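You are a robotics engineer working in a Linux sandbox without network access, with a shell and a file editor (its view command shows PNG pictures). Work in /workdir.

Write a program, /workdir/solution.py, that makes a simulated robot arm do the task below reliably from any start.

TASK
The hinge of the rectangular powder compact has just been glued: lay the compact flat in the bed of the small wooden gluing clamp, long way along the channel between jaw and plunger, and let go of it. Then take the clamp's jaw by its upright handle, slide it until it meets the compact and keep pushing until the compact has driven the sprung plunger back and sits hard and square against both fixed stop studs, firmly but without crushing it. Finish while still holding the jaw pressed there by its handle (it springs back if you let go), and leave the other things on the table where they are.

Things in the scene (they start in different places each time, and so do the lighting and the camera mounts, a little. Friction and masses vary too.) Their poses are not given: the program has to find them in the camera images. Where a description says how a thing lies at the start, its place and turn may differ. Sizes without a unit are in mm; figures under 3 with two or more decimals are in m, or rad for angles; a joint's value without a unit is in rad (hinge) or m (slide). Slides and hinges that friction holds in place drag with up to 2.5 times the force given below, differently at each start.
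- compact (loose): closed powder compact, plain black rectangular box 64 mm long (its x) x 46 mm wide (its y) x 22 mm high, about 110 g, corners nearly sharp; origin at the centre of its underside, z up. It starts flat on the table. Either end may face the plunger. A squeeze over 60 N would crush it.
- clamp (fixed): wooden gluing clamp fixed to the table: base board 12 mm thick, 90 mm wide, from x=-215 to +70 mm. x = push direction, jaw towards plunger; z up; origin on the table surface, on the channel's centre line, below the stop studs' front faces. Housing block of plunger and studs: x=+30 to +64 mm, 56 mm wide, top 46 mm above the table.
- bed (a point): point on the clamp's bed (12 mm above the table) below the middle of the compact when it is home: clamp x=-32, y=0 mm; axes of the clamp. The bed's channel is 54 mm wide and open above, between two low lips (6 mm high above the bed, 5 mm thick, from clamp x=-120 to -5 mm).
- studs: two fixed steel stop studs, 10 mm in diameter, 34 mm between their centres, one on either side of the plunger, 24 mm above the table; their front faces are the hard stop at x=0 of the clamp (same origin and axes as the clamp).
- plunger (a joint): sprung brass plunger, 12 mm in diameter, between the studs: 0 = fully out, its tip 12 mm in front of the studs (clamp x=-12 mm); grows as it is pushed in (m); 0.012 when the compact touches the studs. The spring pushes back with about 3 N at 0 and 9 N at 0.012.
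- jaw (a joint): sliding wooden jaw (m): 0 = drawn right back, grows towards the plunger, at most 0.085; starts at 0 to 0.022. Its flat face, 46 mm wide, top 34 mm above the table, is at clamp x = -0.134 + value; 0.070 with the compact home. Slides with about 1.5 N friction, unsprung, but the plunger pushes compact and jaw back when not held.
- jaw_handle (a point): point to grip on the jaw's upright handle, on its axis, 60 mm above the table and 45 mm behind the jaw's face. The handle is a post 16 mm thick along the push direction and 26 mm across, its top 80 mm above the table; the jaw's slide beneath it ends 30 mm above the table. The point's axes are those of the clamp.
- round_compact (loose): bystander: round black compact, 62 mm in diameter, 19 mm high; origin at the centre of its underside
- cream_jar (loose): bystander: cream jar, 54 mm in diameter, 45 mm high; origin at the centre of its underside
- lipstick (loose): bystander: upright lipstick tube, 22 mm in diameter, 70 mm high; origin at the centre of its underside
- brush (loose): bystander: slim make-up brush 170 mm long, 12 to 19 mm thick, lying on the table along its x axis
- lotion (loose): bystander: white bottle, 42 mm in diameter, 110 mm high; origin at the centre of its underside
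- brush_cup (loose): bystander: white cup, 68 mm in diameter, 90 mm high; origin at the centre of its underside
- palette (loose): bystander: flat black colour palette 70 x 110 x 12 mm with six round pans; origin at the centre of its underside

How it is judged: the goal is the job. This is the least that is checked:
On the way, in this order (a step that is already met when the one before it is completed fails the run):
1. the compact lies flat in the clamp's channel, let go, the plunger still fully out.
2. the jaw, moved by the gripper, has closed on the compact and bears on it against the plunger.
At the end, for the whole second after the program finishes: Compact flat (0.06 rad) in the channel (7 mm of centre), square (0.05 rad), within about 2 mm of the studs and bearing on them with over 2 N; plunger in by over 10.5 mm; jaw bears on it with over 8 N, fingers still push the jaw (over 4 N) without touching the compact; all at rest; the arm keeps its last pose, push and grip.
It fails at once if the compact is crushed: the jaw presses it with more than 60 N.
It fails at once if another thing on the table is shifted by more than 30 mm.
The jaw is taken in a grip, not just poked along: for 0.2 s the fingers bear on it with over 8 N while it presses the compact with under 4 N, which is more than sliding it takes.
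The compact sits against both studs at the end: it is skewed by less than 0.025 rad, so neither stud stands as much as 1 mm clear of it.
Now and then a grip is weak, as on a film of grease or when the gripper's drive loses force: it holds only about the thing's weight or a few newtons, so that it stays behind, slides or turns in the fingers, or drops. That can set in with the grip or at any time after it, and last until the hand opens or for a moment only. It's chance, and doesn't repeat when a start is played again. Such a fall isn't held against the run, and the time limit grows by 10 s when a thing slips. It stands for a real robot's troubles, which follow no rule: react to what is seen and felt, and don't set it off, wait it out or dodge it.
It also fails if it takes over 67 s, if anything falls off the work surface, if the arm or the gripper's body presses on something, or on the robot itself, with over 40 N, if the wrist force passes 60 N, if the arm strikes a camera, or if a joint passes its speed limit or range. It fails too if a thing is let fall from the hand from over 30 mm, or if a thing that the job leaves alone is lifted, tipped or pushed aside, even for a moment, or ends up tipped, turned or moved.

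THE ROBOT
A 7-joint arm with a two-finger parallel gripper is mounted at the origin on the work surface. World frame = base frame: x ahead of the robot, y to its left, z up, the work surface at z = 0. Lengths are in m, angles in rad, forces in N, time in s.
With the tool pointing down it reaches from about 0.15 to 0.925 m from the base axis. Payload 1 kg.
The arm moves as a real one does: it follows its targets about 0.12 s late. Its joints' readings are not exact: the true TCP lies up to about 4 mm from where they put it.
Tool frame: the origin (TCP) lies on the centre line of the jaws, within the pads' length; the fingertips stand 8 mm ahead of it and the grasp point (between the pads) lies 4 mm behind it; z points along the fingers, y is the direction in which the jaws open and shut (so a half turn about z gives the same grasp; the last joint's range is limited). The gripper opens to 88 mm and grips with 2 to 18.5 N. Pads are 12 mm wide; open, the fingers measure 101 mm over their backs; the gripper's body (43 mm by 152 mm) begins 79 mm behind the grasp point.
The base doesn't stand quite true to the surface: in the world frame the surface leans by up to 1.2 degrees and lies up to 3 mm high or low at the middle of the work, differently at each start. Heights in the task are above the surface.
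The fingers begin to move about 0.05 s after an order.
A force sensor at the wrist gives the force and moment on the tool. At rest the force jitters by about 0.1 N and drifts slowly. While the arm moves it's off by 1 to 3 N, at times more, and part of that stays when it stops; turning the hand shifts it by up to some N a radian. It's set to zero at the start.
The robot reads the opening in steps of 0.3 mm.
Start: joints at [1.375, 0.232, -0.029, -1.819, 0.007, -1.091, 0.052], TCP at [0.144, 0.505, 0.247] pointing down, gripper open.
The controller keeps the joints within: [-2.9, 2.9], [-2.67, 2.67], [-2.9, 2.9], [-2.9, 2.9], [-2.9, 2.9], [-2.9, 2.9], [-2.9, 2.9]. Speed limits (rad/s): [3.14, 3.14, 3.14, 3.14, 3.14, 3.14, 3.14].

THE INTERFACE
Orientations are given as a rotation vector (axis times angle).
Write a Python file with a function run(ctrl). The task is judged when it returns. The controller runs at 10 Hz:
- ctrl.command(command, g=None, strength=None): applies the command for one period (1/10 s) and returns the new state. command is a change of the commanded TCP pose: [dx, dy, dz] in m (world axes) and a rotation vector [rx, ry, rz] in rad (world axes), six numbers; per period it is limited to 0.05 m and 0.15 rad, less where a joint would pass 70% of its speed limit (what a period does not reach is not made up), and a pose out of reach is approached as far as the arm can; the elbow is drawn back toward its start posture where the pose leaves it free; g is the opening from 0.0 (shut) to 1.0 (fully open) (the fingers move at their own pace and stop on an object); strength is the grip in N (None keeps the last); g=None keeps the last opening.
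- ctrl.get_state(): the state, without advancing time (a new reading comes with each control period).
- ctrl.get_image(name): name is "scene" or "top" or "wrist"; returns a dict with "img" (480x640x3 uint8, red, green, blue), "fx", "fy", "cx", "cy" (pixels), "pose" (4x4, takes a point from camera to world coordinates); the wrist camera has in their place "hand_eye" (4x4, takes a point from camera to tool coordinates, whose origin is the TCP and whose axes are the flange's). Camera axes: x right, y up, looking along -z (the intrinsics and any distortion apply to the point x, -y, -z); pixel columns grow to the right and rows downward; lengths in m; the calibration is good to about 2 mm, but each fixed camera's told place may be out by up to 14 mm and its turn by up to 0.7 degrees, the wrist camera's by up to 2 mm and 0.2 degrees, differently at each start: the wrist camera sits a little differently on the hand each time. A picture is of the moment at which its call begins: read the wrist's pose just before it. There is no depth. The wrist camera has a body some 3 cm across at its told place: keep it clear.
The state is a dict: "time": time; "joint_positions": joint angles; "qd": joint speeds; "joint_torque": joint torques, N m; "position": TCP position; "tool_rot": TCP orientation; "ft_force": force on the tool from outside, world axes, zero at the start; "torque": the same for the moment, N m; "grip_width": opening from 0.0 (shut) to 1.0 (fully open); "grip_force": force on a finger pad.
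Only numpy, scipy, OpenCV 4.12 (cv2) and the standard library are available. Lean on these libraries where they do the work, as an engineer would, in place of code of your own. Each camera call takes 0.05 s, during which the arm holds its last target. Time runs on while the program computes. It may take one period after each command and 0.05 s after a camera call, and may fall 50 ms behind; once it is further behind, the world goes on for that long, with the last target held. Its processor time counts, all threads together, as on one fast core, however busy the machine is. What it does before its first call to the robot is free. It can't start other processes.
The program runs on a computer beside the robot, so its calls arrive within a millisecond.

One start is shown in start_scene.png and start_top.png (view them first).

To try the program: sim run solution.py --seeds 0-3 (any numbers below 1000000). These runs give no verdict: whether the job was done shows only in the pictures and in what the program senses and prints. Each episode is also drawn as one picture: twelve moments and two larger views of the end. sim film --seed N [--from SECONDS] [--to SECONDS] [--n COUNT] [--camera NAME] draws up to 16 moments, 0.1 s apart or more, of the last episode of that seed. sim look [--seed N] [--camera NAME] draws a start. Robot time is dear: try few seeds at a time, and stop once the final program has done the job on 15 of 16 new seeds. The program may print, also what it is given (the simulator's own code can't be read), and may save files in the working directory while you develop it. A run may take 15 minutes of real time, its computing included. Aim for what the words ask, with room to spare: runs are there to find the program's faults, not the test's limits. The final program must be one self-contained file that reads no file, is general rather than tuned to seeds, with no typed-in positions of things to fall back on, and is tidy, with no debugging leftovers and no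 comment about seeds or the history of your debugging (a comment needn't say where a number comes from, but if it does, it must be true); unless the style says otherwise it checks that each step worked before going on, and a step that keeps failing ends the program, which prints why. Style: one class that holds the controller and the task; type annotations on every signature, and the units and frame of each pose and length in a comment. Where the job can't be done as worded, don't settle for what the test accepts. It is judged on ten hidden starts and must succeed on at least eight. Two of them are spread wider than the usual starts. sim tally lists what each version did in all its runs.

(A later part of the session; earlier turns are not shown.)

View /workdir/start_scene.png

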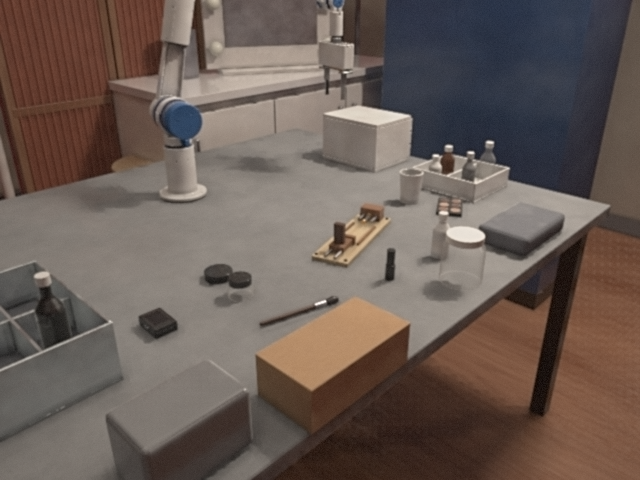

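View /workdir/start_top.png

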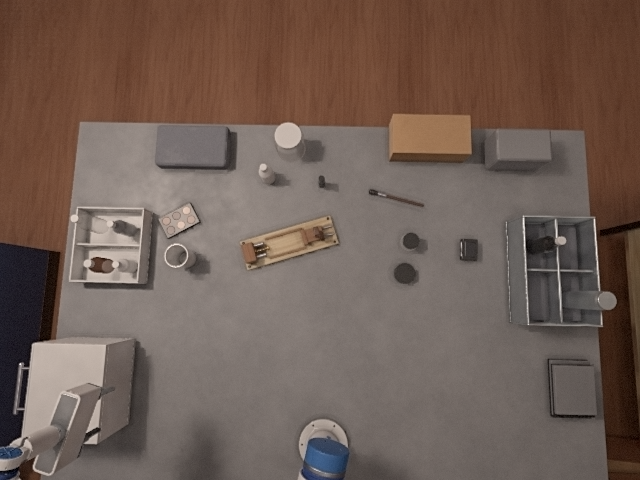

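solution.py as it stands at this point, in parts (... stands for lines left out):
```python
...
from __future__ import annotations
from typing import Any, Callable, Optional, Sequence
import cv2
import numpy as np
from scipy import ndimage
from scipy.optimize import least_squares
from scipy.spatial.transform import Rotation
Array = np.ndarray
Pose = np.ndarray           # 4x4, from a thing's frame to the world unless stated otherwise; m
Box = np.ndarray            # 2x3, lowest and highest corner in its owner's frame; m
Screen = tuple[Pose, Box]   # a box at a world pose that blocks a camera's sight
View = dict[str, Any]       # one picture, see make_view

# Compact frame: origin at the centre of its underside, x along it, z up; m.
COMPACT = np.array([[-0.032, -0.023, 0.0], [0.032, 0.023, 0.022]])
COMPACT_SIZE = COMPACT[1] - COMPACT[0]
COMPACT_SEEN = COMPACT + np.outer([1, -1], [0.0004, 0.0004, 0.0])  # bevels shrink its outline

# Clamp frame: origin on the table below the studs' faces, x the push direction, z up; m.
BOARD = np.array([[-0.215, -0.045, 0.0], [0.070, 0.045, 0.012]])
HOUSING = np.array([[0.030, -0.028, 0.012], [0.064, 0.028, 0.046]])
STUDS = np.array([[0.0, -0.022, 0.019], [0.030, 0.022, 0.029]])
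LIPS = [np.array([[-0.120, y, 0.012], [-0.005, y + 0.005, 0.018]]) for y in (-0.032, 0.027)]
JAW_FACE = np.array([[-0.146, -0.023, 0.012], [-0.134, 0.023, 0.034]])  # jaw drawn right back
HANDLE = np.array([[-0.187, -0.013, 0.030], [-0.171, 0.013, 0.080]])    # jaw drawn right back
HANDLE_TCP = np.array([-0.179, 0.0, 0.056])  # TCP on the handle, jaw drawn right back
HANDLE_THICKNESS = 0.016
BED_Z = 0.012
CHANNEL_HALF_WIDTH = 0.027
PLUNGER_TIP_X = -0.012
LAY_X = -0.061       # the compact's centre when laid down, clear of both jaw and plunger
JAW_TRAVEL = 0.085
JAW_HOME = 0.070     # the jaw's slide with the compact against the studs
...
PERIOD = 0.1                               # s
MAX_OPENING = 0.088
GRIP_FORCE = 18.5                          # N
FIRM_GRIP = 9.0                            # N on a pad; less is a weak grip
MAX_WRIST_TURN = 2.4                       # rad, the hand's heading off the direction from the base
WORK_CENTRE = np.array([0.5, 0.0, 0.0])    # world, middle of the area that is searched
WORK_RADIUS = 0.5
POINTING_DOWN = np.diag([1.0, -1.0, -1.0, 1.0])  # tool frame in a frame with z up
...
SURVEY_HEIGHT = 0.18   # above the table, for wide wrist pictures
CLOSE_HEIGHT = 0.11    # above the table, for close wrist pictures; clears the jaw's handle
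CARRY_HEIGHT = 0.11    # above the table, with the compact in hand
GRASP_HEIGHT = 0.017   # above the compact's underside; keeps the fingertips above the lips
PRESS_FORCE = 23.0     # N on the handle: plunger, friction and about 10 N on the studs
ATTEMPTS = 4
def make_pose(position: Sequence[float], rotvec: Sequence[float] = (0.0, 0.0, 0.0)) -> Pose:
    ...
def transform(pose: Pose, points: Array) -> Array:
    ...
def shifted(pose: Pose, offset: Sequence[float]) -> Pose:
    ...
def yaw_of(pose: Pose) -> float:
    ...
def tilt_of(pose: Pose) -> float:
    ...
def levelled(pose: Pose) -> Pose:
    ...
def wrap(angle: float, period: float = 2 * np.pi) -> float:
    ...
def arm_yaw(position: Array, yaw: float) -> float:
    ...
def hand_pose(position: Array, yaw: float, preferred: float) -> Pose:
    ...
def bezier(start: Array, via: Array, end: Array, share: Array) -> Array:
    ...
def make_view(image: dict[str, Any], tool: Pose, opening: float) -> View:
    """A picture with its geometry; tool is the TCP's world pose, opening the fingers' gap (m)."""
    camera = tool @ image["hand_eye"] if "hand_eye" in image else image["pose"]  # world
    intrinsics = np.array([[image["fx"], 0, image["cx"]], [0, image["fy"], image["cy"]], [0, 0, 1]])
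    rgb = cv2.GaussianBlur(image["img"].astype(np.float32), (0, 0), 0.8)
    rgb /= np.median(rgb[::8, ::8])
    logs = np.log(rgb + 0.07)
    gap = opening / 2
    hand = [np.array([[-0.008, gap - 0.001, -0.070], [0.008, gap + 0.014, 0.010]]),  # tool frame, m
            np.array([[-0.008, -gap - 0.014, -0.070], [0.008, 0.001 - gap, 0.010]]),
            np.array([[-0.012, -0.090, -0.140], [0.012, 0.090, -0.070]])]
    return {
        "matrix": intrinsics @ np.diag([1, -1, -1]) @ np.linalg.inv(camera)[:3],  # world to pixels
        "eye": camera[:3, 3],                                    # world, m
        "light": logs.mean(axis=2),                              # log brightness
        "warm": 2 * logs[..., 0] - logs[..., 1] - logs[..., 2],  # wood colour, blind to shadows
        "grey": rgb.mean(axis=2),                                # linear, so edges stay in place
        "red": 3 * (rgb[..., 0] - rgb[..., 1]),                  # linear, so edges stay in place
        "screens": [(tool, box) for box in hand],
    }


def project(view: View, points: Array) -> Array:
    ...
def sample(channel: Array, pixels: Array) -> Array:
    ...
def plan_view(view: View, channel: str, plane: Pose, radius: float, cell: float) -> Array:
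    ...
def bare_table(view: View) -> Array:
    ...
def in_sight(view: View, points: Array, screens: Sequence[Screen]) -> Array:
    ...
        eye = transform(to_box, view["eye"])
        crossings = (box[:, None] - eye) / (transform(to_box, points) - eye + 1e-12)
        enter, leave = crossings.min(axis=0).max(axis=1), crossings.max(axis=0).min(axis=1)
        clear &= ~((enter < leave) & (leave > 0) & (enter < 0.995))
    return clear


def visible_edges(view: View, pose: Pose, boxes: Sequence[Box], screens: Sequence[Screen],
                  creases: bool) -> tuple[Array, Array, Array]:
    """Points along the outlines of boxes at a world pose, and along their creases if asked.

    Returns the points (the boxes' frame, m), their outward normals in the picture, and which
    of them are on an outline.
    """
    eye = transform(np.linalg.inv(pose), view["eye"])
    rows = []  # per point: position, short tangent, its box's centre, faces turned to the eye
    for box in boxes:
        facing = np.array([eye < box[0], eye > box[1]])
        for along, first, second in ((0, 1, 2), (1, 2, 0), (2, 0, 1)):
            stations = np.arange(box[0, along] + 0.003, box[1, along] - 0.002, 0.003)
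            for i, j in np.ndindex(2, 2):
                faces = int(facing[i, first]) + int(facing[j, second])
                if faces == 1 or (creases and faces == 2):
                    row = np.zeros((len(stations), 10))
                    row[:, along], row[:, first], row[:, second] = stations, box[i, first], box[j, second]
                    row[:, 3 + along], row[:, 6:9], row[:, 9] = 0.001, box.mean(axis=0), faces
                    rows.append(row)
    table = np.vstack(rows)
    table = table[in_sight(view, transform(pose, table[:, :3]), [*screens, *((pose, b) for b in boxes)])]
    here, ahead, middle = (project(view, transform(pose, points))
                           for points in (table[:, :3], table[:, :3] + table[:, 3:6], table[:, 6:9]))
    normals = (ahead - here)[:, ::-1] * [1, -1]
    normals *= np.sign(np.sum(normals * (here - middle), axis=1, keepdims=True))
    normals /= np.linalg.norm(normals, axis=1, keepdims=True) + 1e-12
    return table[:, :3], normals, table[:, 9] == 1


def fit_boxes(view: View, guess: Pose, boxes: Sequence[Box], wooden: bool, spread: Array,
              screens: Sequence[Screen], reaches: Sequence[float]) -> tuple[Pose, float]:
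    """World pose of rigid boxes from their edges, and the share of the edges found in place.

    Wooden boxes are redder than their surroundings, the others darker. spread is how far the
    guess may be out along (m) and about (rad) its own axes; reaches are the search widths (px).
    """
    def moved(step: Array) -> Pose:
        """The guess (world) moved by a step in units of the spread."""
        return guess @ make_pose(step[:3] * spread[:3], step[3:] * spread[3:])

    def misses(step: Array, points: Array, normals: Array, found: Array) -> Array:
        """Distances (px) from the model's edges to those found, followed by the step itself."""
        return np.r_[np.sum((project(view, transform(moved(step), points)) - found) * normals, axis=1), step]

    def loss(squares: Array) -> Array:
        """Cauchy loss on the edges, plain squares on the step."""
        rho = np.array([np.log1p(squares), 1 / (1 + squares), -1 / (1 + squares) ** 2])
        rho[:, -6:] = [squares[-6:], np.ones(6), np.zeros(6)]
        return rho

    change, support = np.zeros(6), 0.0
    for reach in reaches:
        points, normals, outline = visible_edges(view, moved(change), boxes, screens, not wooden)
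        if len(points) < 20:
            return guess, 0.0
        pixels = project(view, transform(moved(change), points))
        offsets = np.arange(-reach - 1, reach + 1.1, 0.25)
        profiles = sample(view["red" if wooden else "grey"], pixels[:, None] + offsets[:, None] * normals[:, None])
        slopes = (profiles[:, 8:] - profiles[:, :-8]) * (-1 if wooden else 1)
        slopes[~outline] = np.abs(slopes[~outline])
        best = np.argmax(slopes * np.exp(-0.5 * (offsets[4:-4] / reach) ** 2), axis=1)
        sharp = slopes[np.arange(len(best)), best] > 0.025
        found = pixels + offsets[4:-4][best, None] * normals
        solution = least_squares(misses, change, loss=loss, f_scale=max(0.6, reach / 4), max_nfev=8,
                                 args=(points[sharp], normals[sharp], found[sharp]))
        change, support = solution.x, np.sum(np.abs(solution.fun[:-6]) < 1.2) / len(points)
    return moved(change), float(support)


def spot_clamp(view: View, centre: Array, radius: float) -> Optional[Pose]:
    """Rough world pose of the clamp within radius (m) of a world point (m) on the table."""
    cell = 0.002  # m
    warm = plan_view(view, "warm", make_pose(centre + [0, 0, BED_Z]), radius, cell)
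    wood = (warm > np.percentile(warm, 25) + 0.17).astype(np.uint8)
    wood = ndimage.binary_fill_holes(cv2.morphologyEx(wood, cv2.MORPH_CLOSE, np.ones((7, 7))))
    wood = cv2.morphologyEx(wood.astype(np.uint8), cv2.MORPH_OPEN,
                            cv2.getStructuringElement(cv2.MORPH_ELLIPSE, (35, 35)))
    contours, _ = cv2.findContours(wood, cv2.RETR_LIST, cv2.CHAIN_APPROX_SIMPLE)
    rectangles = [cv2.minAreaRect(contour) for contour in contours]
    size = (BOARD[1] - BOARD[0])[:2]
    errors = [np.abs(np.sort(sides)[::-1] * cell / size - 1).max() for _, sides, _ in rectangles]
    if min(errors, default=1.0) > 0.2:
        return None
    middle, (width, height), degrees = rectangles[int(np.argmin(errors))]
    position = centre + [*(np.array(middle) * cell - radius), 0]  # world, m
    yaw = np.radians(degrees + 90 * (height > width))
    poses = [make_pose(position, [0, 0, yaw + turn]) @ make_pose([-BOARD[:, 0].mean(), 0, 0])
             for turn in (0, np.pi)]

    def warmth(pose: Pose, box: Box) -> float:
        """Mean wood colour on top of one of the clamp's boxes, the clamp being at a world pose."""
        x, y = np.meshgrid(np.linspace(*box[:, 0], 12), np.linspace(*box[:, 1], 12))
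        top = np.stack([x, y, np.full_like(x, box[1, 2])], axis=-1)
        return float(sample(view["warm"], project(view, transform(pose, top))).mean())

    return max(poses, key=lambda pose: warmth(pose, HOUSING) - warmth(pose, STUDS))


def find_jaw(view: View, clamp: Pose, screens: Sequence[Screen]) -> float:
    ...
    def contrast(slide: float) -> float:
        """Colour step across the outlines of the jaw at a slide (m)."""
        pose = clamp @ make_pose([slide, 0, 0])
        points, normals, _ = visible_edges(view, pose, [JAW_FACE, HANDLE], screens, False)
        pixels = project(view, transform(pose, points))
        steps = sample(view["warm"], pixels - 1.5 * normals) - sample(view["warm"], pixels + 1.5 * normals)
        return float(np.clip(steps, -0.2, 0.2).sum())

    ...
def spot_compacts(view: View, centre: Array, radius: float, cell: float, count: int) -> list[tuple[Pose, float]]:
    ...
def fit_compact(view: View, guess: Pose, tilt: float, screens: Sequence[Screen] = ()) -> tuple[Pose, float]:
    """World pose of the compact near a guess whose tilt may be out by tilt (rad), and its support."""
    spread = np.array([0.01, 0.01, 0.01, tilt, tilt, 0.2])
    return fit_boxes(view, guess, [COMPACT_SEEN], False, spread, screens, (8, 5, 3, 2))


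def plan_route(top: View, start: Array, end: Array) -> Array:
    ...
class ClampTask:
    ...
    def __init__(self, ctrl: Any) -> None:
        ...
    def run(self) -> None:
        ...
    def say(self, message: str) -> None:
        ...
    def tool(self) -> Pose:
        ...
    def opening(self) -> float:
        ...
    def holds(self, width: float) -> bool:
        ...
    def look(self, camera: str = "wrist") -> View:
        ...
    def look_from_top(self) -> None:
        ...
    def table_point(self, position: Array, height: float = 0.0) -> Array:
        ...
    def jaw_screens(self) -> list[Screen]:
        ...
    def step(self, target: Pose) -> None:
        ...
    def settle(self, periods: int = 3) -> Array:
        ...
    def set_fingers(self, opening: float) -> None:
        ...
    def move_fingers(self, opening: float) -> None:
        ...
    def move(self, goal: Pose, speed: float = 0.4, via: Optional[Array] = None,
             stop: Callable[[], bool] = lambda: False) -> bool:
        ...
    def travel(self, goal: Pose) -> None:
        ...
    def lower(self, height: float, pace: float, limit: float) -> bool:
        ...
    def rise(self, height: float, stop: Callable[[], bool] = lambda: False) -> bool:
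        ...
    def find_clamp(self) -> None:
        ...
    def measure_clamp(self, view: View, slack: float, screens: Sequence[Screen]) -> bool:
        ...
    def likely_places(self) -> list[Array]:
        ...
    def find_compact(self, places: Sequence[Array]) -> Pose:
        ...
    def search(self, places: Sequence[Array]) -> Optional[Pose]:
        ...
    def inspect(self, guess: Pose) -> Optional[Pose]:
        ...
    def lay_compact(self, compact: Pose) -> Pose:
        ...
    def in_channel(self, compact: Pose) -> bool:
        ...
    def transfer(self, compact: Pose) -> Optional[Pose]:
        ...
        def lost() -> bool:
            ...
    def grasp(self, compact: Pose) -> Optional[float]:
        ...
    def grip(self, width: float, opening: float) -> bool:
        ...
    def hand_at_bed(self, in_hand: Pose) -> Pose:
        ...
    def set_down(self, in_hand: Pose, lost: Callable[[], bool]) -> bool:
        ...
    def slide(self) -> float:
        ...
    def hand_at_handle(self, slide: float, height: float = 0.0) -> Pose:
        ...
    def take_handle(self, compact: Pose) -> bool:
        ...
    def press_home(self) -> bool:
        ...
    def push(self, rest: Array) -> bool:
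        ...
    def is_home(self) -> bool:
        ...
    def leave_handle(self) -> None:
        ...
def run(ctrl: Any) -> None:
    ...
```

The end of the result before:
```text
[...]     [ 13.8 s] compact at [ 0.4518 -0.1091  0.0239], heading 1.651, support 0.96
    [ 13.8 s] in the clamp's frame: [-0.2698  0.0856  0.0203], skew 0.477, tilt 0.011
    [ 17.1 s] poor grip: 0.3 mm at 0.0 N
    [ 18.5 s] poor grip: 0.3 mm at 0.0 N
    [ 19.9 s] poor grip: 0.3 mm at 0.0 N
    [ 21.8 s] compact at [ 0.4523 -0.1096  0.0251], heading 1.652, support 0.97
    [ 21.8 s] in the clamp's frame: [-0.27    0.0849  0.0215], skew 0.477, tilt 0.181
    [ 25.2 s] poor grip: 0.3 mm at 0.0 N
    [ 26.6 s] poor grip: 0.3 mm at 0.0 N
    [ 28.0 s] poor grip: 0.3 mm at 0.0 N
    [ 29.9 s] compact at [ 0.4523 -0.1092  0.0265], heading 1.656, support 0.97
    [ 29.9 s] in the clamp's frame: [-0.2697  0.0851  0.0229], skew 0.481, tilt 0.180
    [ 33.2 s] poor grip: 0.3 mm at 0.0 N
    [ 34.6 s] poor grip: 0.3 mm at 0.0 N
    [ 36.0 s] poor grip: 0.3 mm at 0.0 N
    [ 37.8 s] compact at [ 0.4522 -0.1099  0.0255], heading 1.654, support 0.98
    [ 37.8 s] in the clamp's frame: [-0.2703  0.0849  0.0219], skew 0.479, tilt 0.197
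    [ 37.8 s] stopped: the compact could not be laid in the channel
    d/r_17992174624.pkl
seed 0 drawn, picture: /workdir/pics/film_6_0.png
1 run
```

```bash
cd /workdir; cat > show.py <<'E'
import sys,pickle,glob,cv2,numpy as np
f=sys.argv[1] if len(sys.argv)>1 else sorted(glob.glob('d/r_*'))[-1]
o=pickle.load(open(f,'rb')); im=[cv2.putText(np.ascontiguousarray(w['img'][...,::-1]),'%d t=%.1f'%(i,w['state']['time']),(5,25),0,.8,(0,255,255),2) for i,w in enumerate(o['im'])][:12]
while len(im)%3: im.append(im[0]*0)
cv2.imwrite('m.png',np.vstack([np.hstack(im[i:i+3]) for i in range(0,len(im),3)]))
E
python3 show.py
```

View /workdir/m.png

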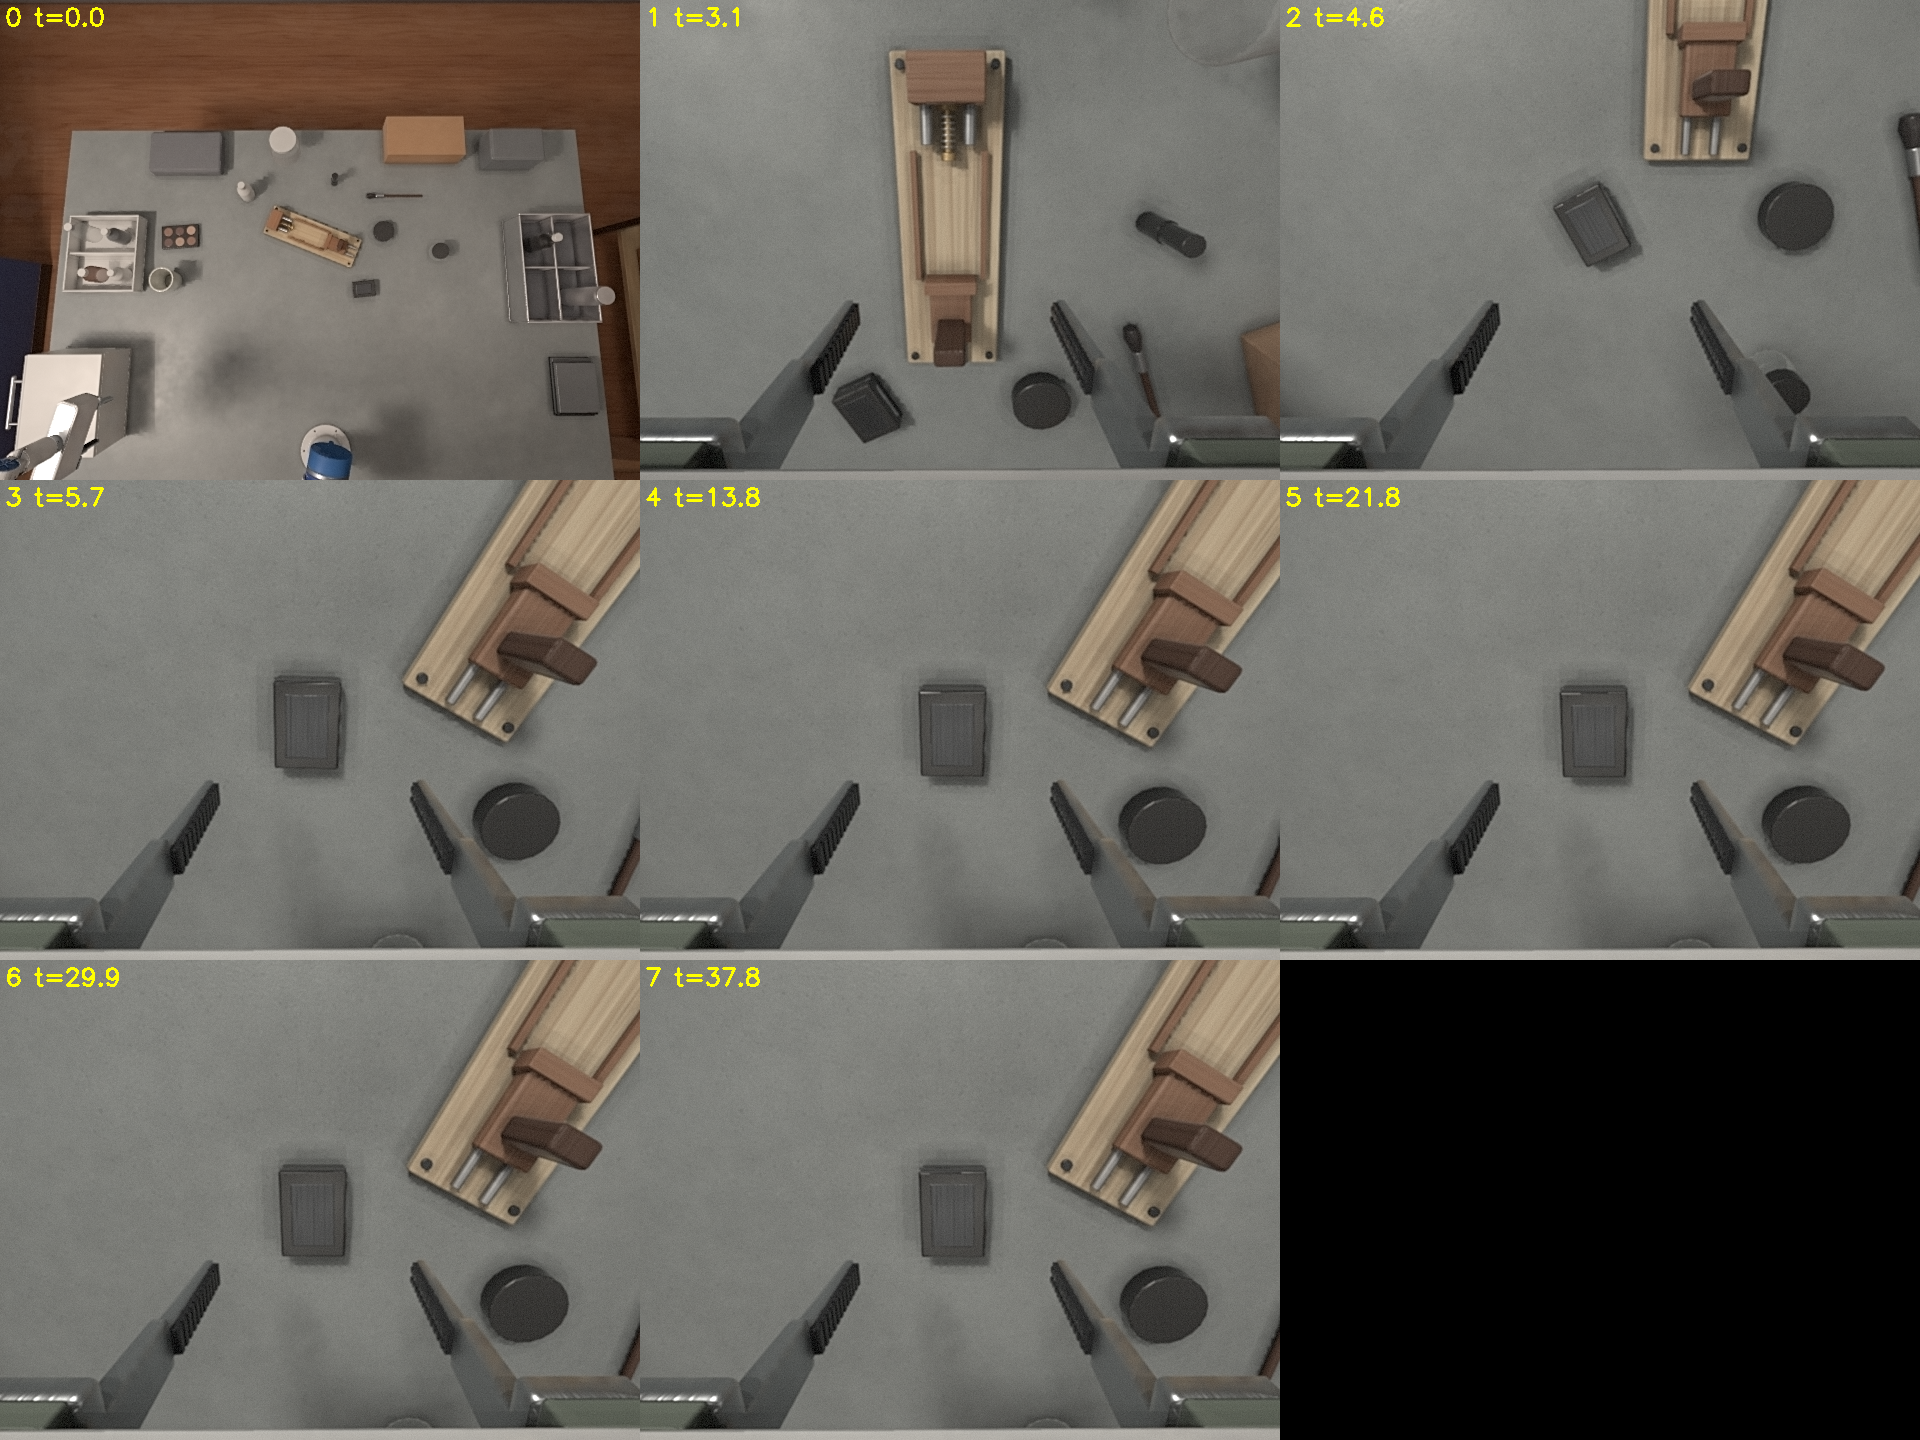

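```bash
cd /workdir; cat > tl.py <<'E'
from solution import *
import pickle,glob,time,sys
np.set_printoptions(precision=1,suppress=True,linewidth=160)
def load(f):
    o=pickle.load(open(f,'rb')); return o,[make_view(w,make_pose(w['state']['position'],w['state']['tool_rot']),w['state']['grip_width']*.088) for w in o['im']]
def desc(p): return np.r_[p[:3,3]*1000,np.degrees(Rotation.from_matrix(p[:3,:3]).as_euler('ZYX'))]
def tile(w,v,pose,R=80,S=4):
    b=cv2.resize(np.clip(w['img'][...,::-1]*1.5,0,255).astype('u1'),None,fx=S,fy=S,interpolation=cv2.INTER_CUBIC)
    p,n,o=visible_edges(v,pose,[COMPACT_SEEN],(),True)
    for q in project(v,transform(pose,p)): cv2.circle(b,tuple(np.round((q+.5)*S-.5).astype(int)),1,(0,255,0),-1)
    c=project(v,transform(pose,[0,0,.02]))*S
    return cv2.getRectSubPix(b,(2*R*S,2*R*S),tuple(map(float,c)))
E
python3 - <<'E'
from tl import *
o,V=load(sorted(glob.glob('d/r_*'))[-1]); T=[]
for i in (2,3,4):
  for h in (.004,.022):
    g,s=spot_compacts(V[i],np.array([.45,-.11,h]),.05,.0015,1)[0]; p,su=fit_compact(V[i],g,.05); print(i,h,desc(g),s,desc(p),su,o['im'][i]['state']['position']*1000); T.append(tile(o['im'][i],V[i],p))
cv2.imwrite('m.png',np.vstack([np.hstack(T[0::2]),np.hstack(T[1::2])]))
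E
```

View /workdir/m.png

```text
2 0.004 [ 450. -115.    4.   96.    0.    0.] 0.1826702895750415 [ 456.  -112.2   36.8   96.5    3.7    1.4] 0.8166666666666667 [ 454.3 -113.2  184.4]
2 0.022 [ 452.4 -108.7   22.    96.     0.     0. ] 0.18330204135907086 [ 456.2 -109.3   41.2   95.3   -1.5    2.6] 0.8833333333333333 [ 454.3 -113.2  184.4]
3 0.004 [ 449.6 -110.5    4.    96.     0.     0. ] 0.16389233027987418 [ 449.9 -113.4    5.5   95.1    7.2    0.1] 0.8936170212765957 [ 457.1 -114.8  115.1]
3 0.022 [ 452.1 -105.8   22.    96.     0.     0. ] 0.21733433623323442 [ 452.6 -109.7   25.5   95.2    7.    -0.6] 0.851063829787234 [ 457.1 -114.8  115.1]
4 0.004 [ 449.9 -113.5    4.    96.     0.     0. ] 0.19218571577292753 [ 449.8 -113.     3.9   94.7   -2.3    0.1] 1.0 [ 452.7 -109.4  114.7]
4 0.022 [ 450.4 -104.4   22.    96.     0.     0. ] 0.24806083148030042 [ 451.5 -111.1   17.6   96.3   10.1   -0.5] 0.7872340425531915 [ 452.7 -109.4  114.7]
```

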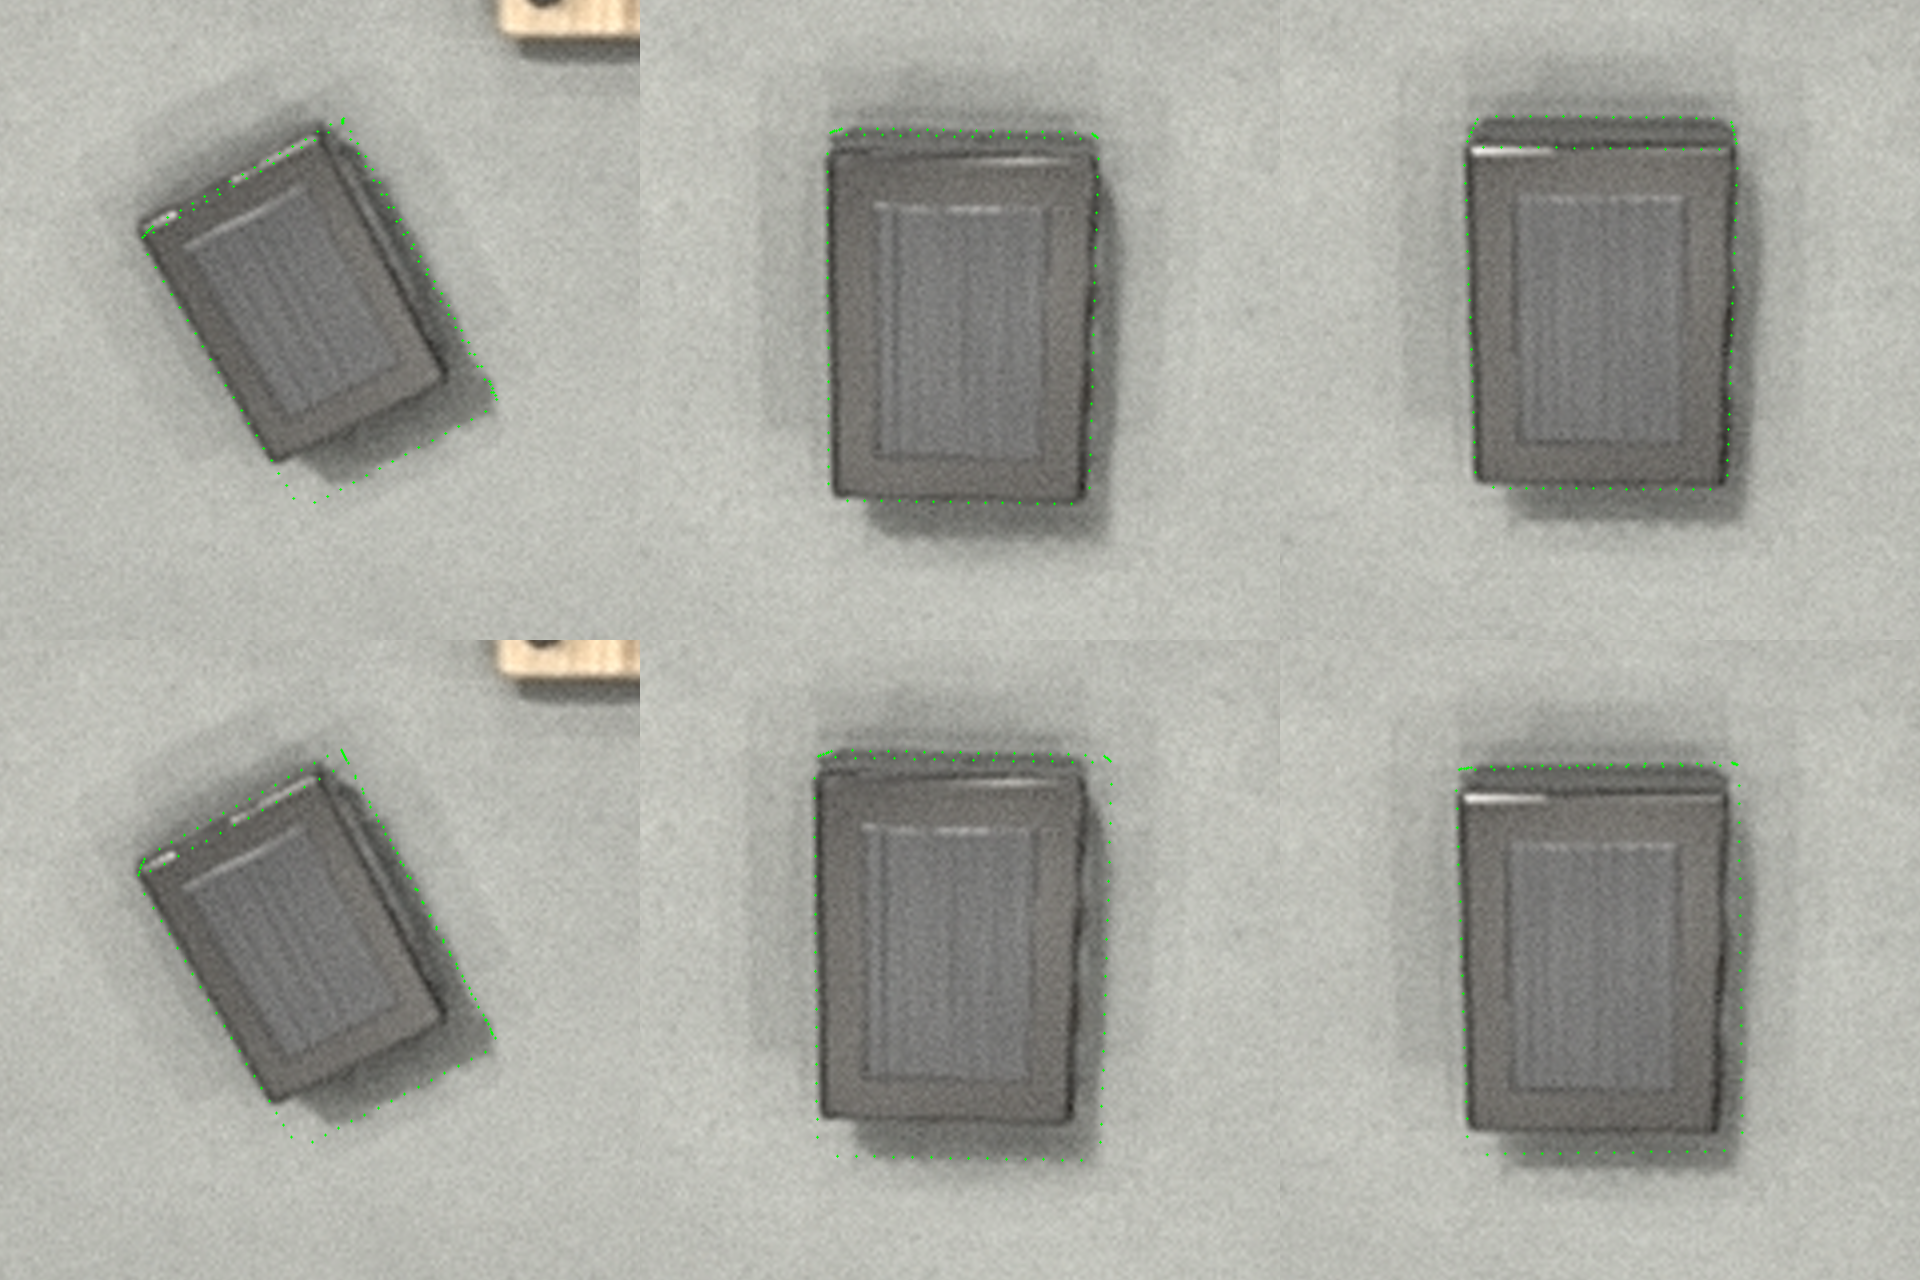

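```bash
cd /workdir; python3 - <<'E'
s=open('solution.py').read()
a=s.index('def visible_edges'); b=s.index('def spot_clamp')
s=s[:a]+'''def visible_edges(view: View, pose: Pose, boxes: Sequence[Box], screens: Sequence[Screen],
                  creases: bool) -> tuple[Array, Array]:
    """Points along the outlines of boxes at a world pose, and along their creases if asked.

    Returns the points (the boxes' frame, m) and their outward normals in the picture.
    """
    eye = transform(np.linalg.inv(pose), view["eye"])
    rows = []  # per point: position, short tangent, its box's centre
    for box in boxes:
        facing = np.array([eye < box[0], eye > box[1]])
        for along, first, second in ((0, 1, 2), (1, 2, 0), (2, 0, 1)):
            spacing = 0.008 if along == 2 else 0.003  # upright edges are seen nearly end on
            stations = np.arange(box[0, along] + 0.003, box[1, along] - 0.002, spacing)
            for i, j in np.ndindex(2, 2):
                faces = int(facing[i, first]) + int(facing[j, second])
                if faces == 1 or (creases and faces == 2):
                    row = np.zeros((len(stations), 9))
                    row[:, along], row[:, first], row[:, second] = stations, box[i, first], box[j, second]
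                    row[:, 3 + along], row[:, 6:] = 0.001, box.mean(axis=0)
                    rows.append(row)
    table = np.vstack(rows)
    table = table[in_sight(view, transform(pose, table[:, :3]), [*screens, *((pose, b) for b in boxes)])]
    here, ahead, middle = (project(view, transform(pose, points))
                           for points in (table[:, :3], table[:, :3] + table[:, 3:6], table[:, 6:]))
    normals = (ahead - here)[:, ::-1] * [1, -1]
    normals *= np.sign(np.sum(normals * (here - middle), axis=1, keepdims=True))
    return table[:, :3], normals / (np.linalg.norm(normals, axis=1, keepdims=True) + 1e-12)


def edge_strength(view: View, pixels: Array, normals: Array, wooden: bool) -> Array:
    """How much pixels look like an edge with the given outward normals.

    Wood is redder inside its outline. The compact's edges are thin dark lines, which the soft
    edges of its shadow are not.
    """
    if wooden:
        return sample(view["red"], pixels - normals) - sample(view["red"], pixels + normals)
    along = normals[..., ::-1] * [1, -1]
    return sum(weight * sample(view["light"], pixels + across * normals + shift * along)
               for across, weight in ((-1.75, 1), (0, -2), (1.75, 1)) for shift in (-1.5, 0, 1.5)) / 3


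def fit_boxes(view: View, guess: Pose, boxes: Sequence[Box], wooden: bool, spread: Array,
              screens: Sequence[Screen], reaches: Sequence[float]) -> tuple[Pose, float]:
    """World pose of rigid boxes from their edges, and the share of the edges found in place.

    spread is how far the guess may be out along (m) and about (rad) its own axes; reaches are
    the search widths (px) of the successive passes.
    """
    def moved(step: Array) -> Pose:
        """The guess (world) moved by a step in units of the spread."""
        return guess @ make_pose(step[:3] * spread[:3], step[3:] * spread[3:])

    def misses(step: Array, points: Array, normals: Array, found: Array) -> Array:
        """Distances (px) from the model's edges to those found, followed by the step itself."""
        return np.r_[np.sum((project(view, transform(moved(step), points)) - found) * normals, axis=1), step]

    def loss(squares: Array) -> Array:
        """Cauchy loss on the edges, plain squares on the step."""
        rho = np.array([np.log1p(squares), 1 / (1 + squares), -1 / (1 + squares) ** 2])
        rho[:, -6:] = [squares[-6:], np.ones(6), np.zeros(6)]
        return rho

    change, support = np.zeros(6), 0.0
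    faint, clear = (0.01, 0.03) if wooden else (0.03, 0.13)  # edge strengths that count 0 and 1
    for reach in reaches:
        points, normals = visible_edges(view, moved(change), boxes, screens, not wooden)
        if len(points) < 20:
            return guess, 0.0
        offsets = np.arange(-reach, reach + 0.1, 0.25)
        lines = project(view, transform(moved(change), points))[:, None] + offsets[:, None] * normals[:, None]
        strengths = edge_strength(view, lines, normals[:, None], wooden)
        best = np.arange(len(points)), np.argmax(strengths * np.exp(-0.5 * (offsets / reach) ** 2), axis=1)
        trust = np.interp(strengths[best], (faint, clear), (0, 1))
        keep = trust > 0.25
        solution = least_squares(misses, change, loss=loss, f_scale=max(0.6, reach / 4), max_nfev=8,
                                 args=(points[keep], normals[keep], lines[best][keep]))
        change, support = solution.x, trust[keep] @ (np.abs(solution.fun[:-6]) < 1.0) / len(points)
    return moved(change), float(support)


'''+s[b:]
s=s.replace("points, normals, _ = visible_edges","points, normals = visible_edges")
s=s.replace("""    spread = np.array([0.01, 0.01, 0.01, tilt, tilt, 0.2])
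    return fit_boxes(view, guess, [COMPACT_SEEN], False, spread, screens, (8, 5, 3, 2))""","""    slid, _ = fit_boxes(view, guess, [COMPACT_SEEN], False, np.array([0.01, 0.01, 0, 0, 0, 0.2]), screens, (7, 4))
    spread = np.array([0.005, 0.005, 0.003, tilt, tilt, 0.1])
    return fit_boxes(view, slid, [COMPACT_SEEN], False, spread, screens, (3, 2, 2))""")
s=s.replace("[0.0004, 0.0004, 0.0])  # bevels shrink its outline","[0.001, 0.001, 0.0])  # where its bevels show as dark lines")
s=s.replace('''        "grey": rgb.mean(axis=2),                                # linear, so edges stay in place\n''','')
open('solution.py','w').write(s)
E
sed -i 's/p,n,o=visible/p,n=visible/' tl.py
cat > t2.py <<'E'
from tl import *
T=[]
o,V=load(sorted(glob.glob('d/r_*'))[0])
S=[(o['im'][i],V[i],.004) for i in (2,3,4)]
for f,idx,z in zip(sorted(glob.glob('d/p1*')),[(4,5,6),(5,6),(4,5,6)],(.003,0,-.002)):
    o=pickle.load(open(f,'rb'))
    S+=[(w,make_view(w,make_pose(w['state']['position'],w['state']['tool_rot']),.088),z) for w in [o['w'][i] for i in idx]]
for w,v,z in S:
    R=[];t=time.process_time()
    for g,s in spot_compacts(v,np.array([*w['state']['position'][:2],z]),.2,.0015,3):
        p,su=fit_compact(v,g,.003); R.append((su,s,p))
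    R.sort(key=lambda r:-r[0]); print(desc(R[0][2]),[(round(a,2),round(b,2)) for a,b,_ in R],round(time.process_time()-t,2))
    p=R[0][2]
    print('    ',[(desc(r[0])[2].round(1),round(r[1],2)) for r in (fit_compact(v,shifted(levelled(p),(v['eye']-p[:3,3])/(v['eye'][2]-p[2,3])*dz),.003) for dz in (-.012,-.006,.006,.012,.018))], desc(fit_compact(v,p,.05)[0]))
    T.append(tile(w,v,p,60))
T.append(T[0]*0)
cv2.imwrite('m.png',np.vstack([np.hstack(T[i:i+4]) for i in (0,4,8)]))
E
python3 t2.py | sed 's/np.float64//g'
```

View /workdir/m.png

```text
[ 448.5 -114.8   -0.4   94.5   -0.     0. ] [(0.64, 0.18), (0.27, 0.16), (0.0, 0.09)] 0.18
     [((-8.6), 0.71), ((-5.6), 0.79), ((0.4), 0.66), ((2.5), 0.67), ((6.5), 0.62)] [ 446.9 -115.1   -2.3   94.5   -2.9    4.1]
[ 449.9 -113.8    1.5   94.7    0.     0. ] [(0.91, 0.18), (0.18, 0.11), (0.17, 0.16)] 0.17
     [((-0.3), 0.91), ((0.7), 0.91), ((1.8), 0.91), ((2.5), 0.9), ((21.0), 0.49)] [ 449.9 -114.1    1.2   94.8    1.6   -0. ]
[ 449.8 -113.7    1.5   94.8    0.1    0. ] [(0.96, 0.17), (0.19, 0.16), (0.18, 0.11)] 0.19
     [((-8.8), 0.47), ((0.6), 0.95), ((1.9), 0.96), ((2.5), 0.97), ((21.5), 0.52)] [ 449.6 -114.4    0.7   94.8    1.9    0.5]
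[ 487.3 -262.4    0.3  175.8   -0.     0.1] [(0.82, 0.25), (0.22, 0.12), (0.21, 0.11)] 0.17
     [((-3.9), 0.84), ((-2.5), 0.83), ((0.7), 0.81), ((1.8), 0.81), ((15.8), 0.47)] [ 485.4 -263.5   -1.8  175.    -2.6    2. ]
[ 488.8 -261.7   -0.8  175.3   -0.    -0.1] [(0.77, 0.19), (0.21, 0.15), (0.17, 0.1)] 0.18
     [((-10.2), 0.54), ((-4.2), 0.77), ((-0.2), 0.78), ((1.5), 0.68), ((2.5), 0.69)] [ 488.2 -260.3   -1.8  175.6   -1.6   -4. ]
[ 489.3 -261.     3.5  175.2   -0.     0.1] [(0.6, 0.21), (0.32, 0.16), (0.21, 0.15)] 0.18
     [((-9.2), 0.61), ((-2.6), 0.59), ((9.1), 0.57), ((15.8), 0.51), ((21.4), 0.51)] [ 488.5 -262.7    3.9  175.7   -0.3    4.9]
[ 462.4 -135.7    0.5   64.    -0.    -0. ] [(0.76, 0.18), (0.15, 0.1), (0.0, 0.09)] 0.16
     [((-1.1), 0.73), ((-0.3), 0.74), ((1.5), 0.77), ((2.3), 0.77), ((17.3), 0.5)] [ 462.9 -135.7    0.9   63.9   -0.7   -0.9]
[ 456.8 -132.2    0.9   67.8   -0.    -0. ] [(0.79, 0.2), (0.27, 0.2), (0.19, 0.13)] 0.18
     [((-8.9), 0.56), ((-3.5), 0.71), ((6.9), 0.75), ((12.9), 0.77), ((20.0), 0.77)] [ 457.7 -132.6    0.9   67.6    0.3   -2.6]
[ 575.3 -215.8   -4.3   72.4   -0.     0. ] [(0.97, 0.27), (0.3, 0.13), (0.2, 0.14)] 0.17
     [((-6.2), 0.97), ((-5.4), 0.98), ((-3.9), 0.97), ((-3.1), 0.97), ((12.9), 0.57)] [ 575.2 -215.4   -4.8   72.1   -0.9    0.5]
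[ 577.5 -216.7   -3.4   71.9   -0.     0.1] [(0.81, 0.26), (0.46, 0.15), (0.27, 0.14)] 0.17
     [((-12.8), 0.86), ((-9.6), 0.82), ((-1.5), 0.8), ((6.5), 0.67), ((12.9), 0.67)] [ 576.9 -213.3   -6.8   71.5   -1.6    1.8]
[ 574.7 -217.6   -3.1   71.8    0.    -0. ] [(0.63, 0.24), (0.25, 0.14), (0.21, 0.12)] 0.17
     [((-8.6), 0.67), ((-7.2), 0.7), ((-2.0), 0.63), ((5.3), 0.58), ((8.7), 0.52)] [ 575.5 -218.    -3.4   72.     0.4   -2.5]
```

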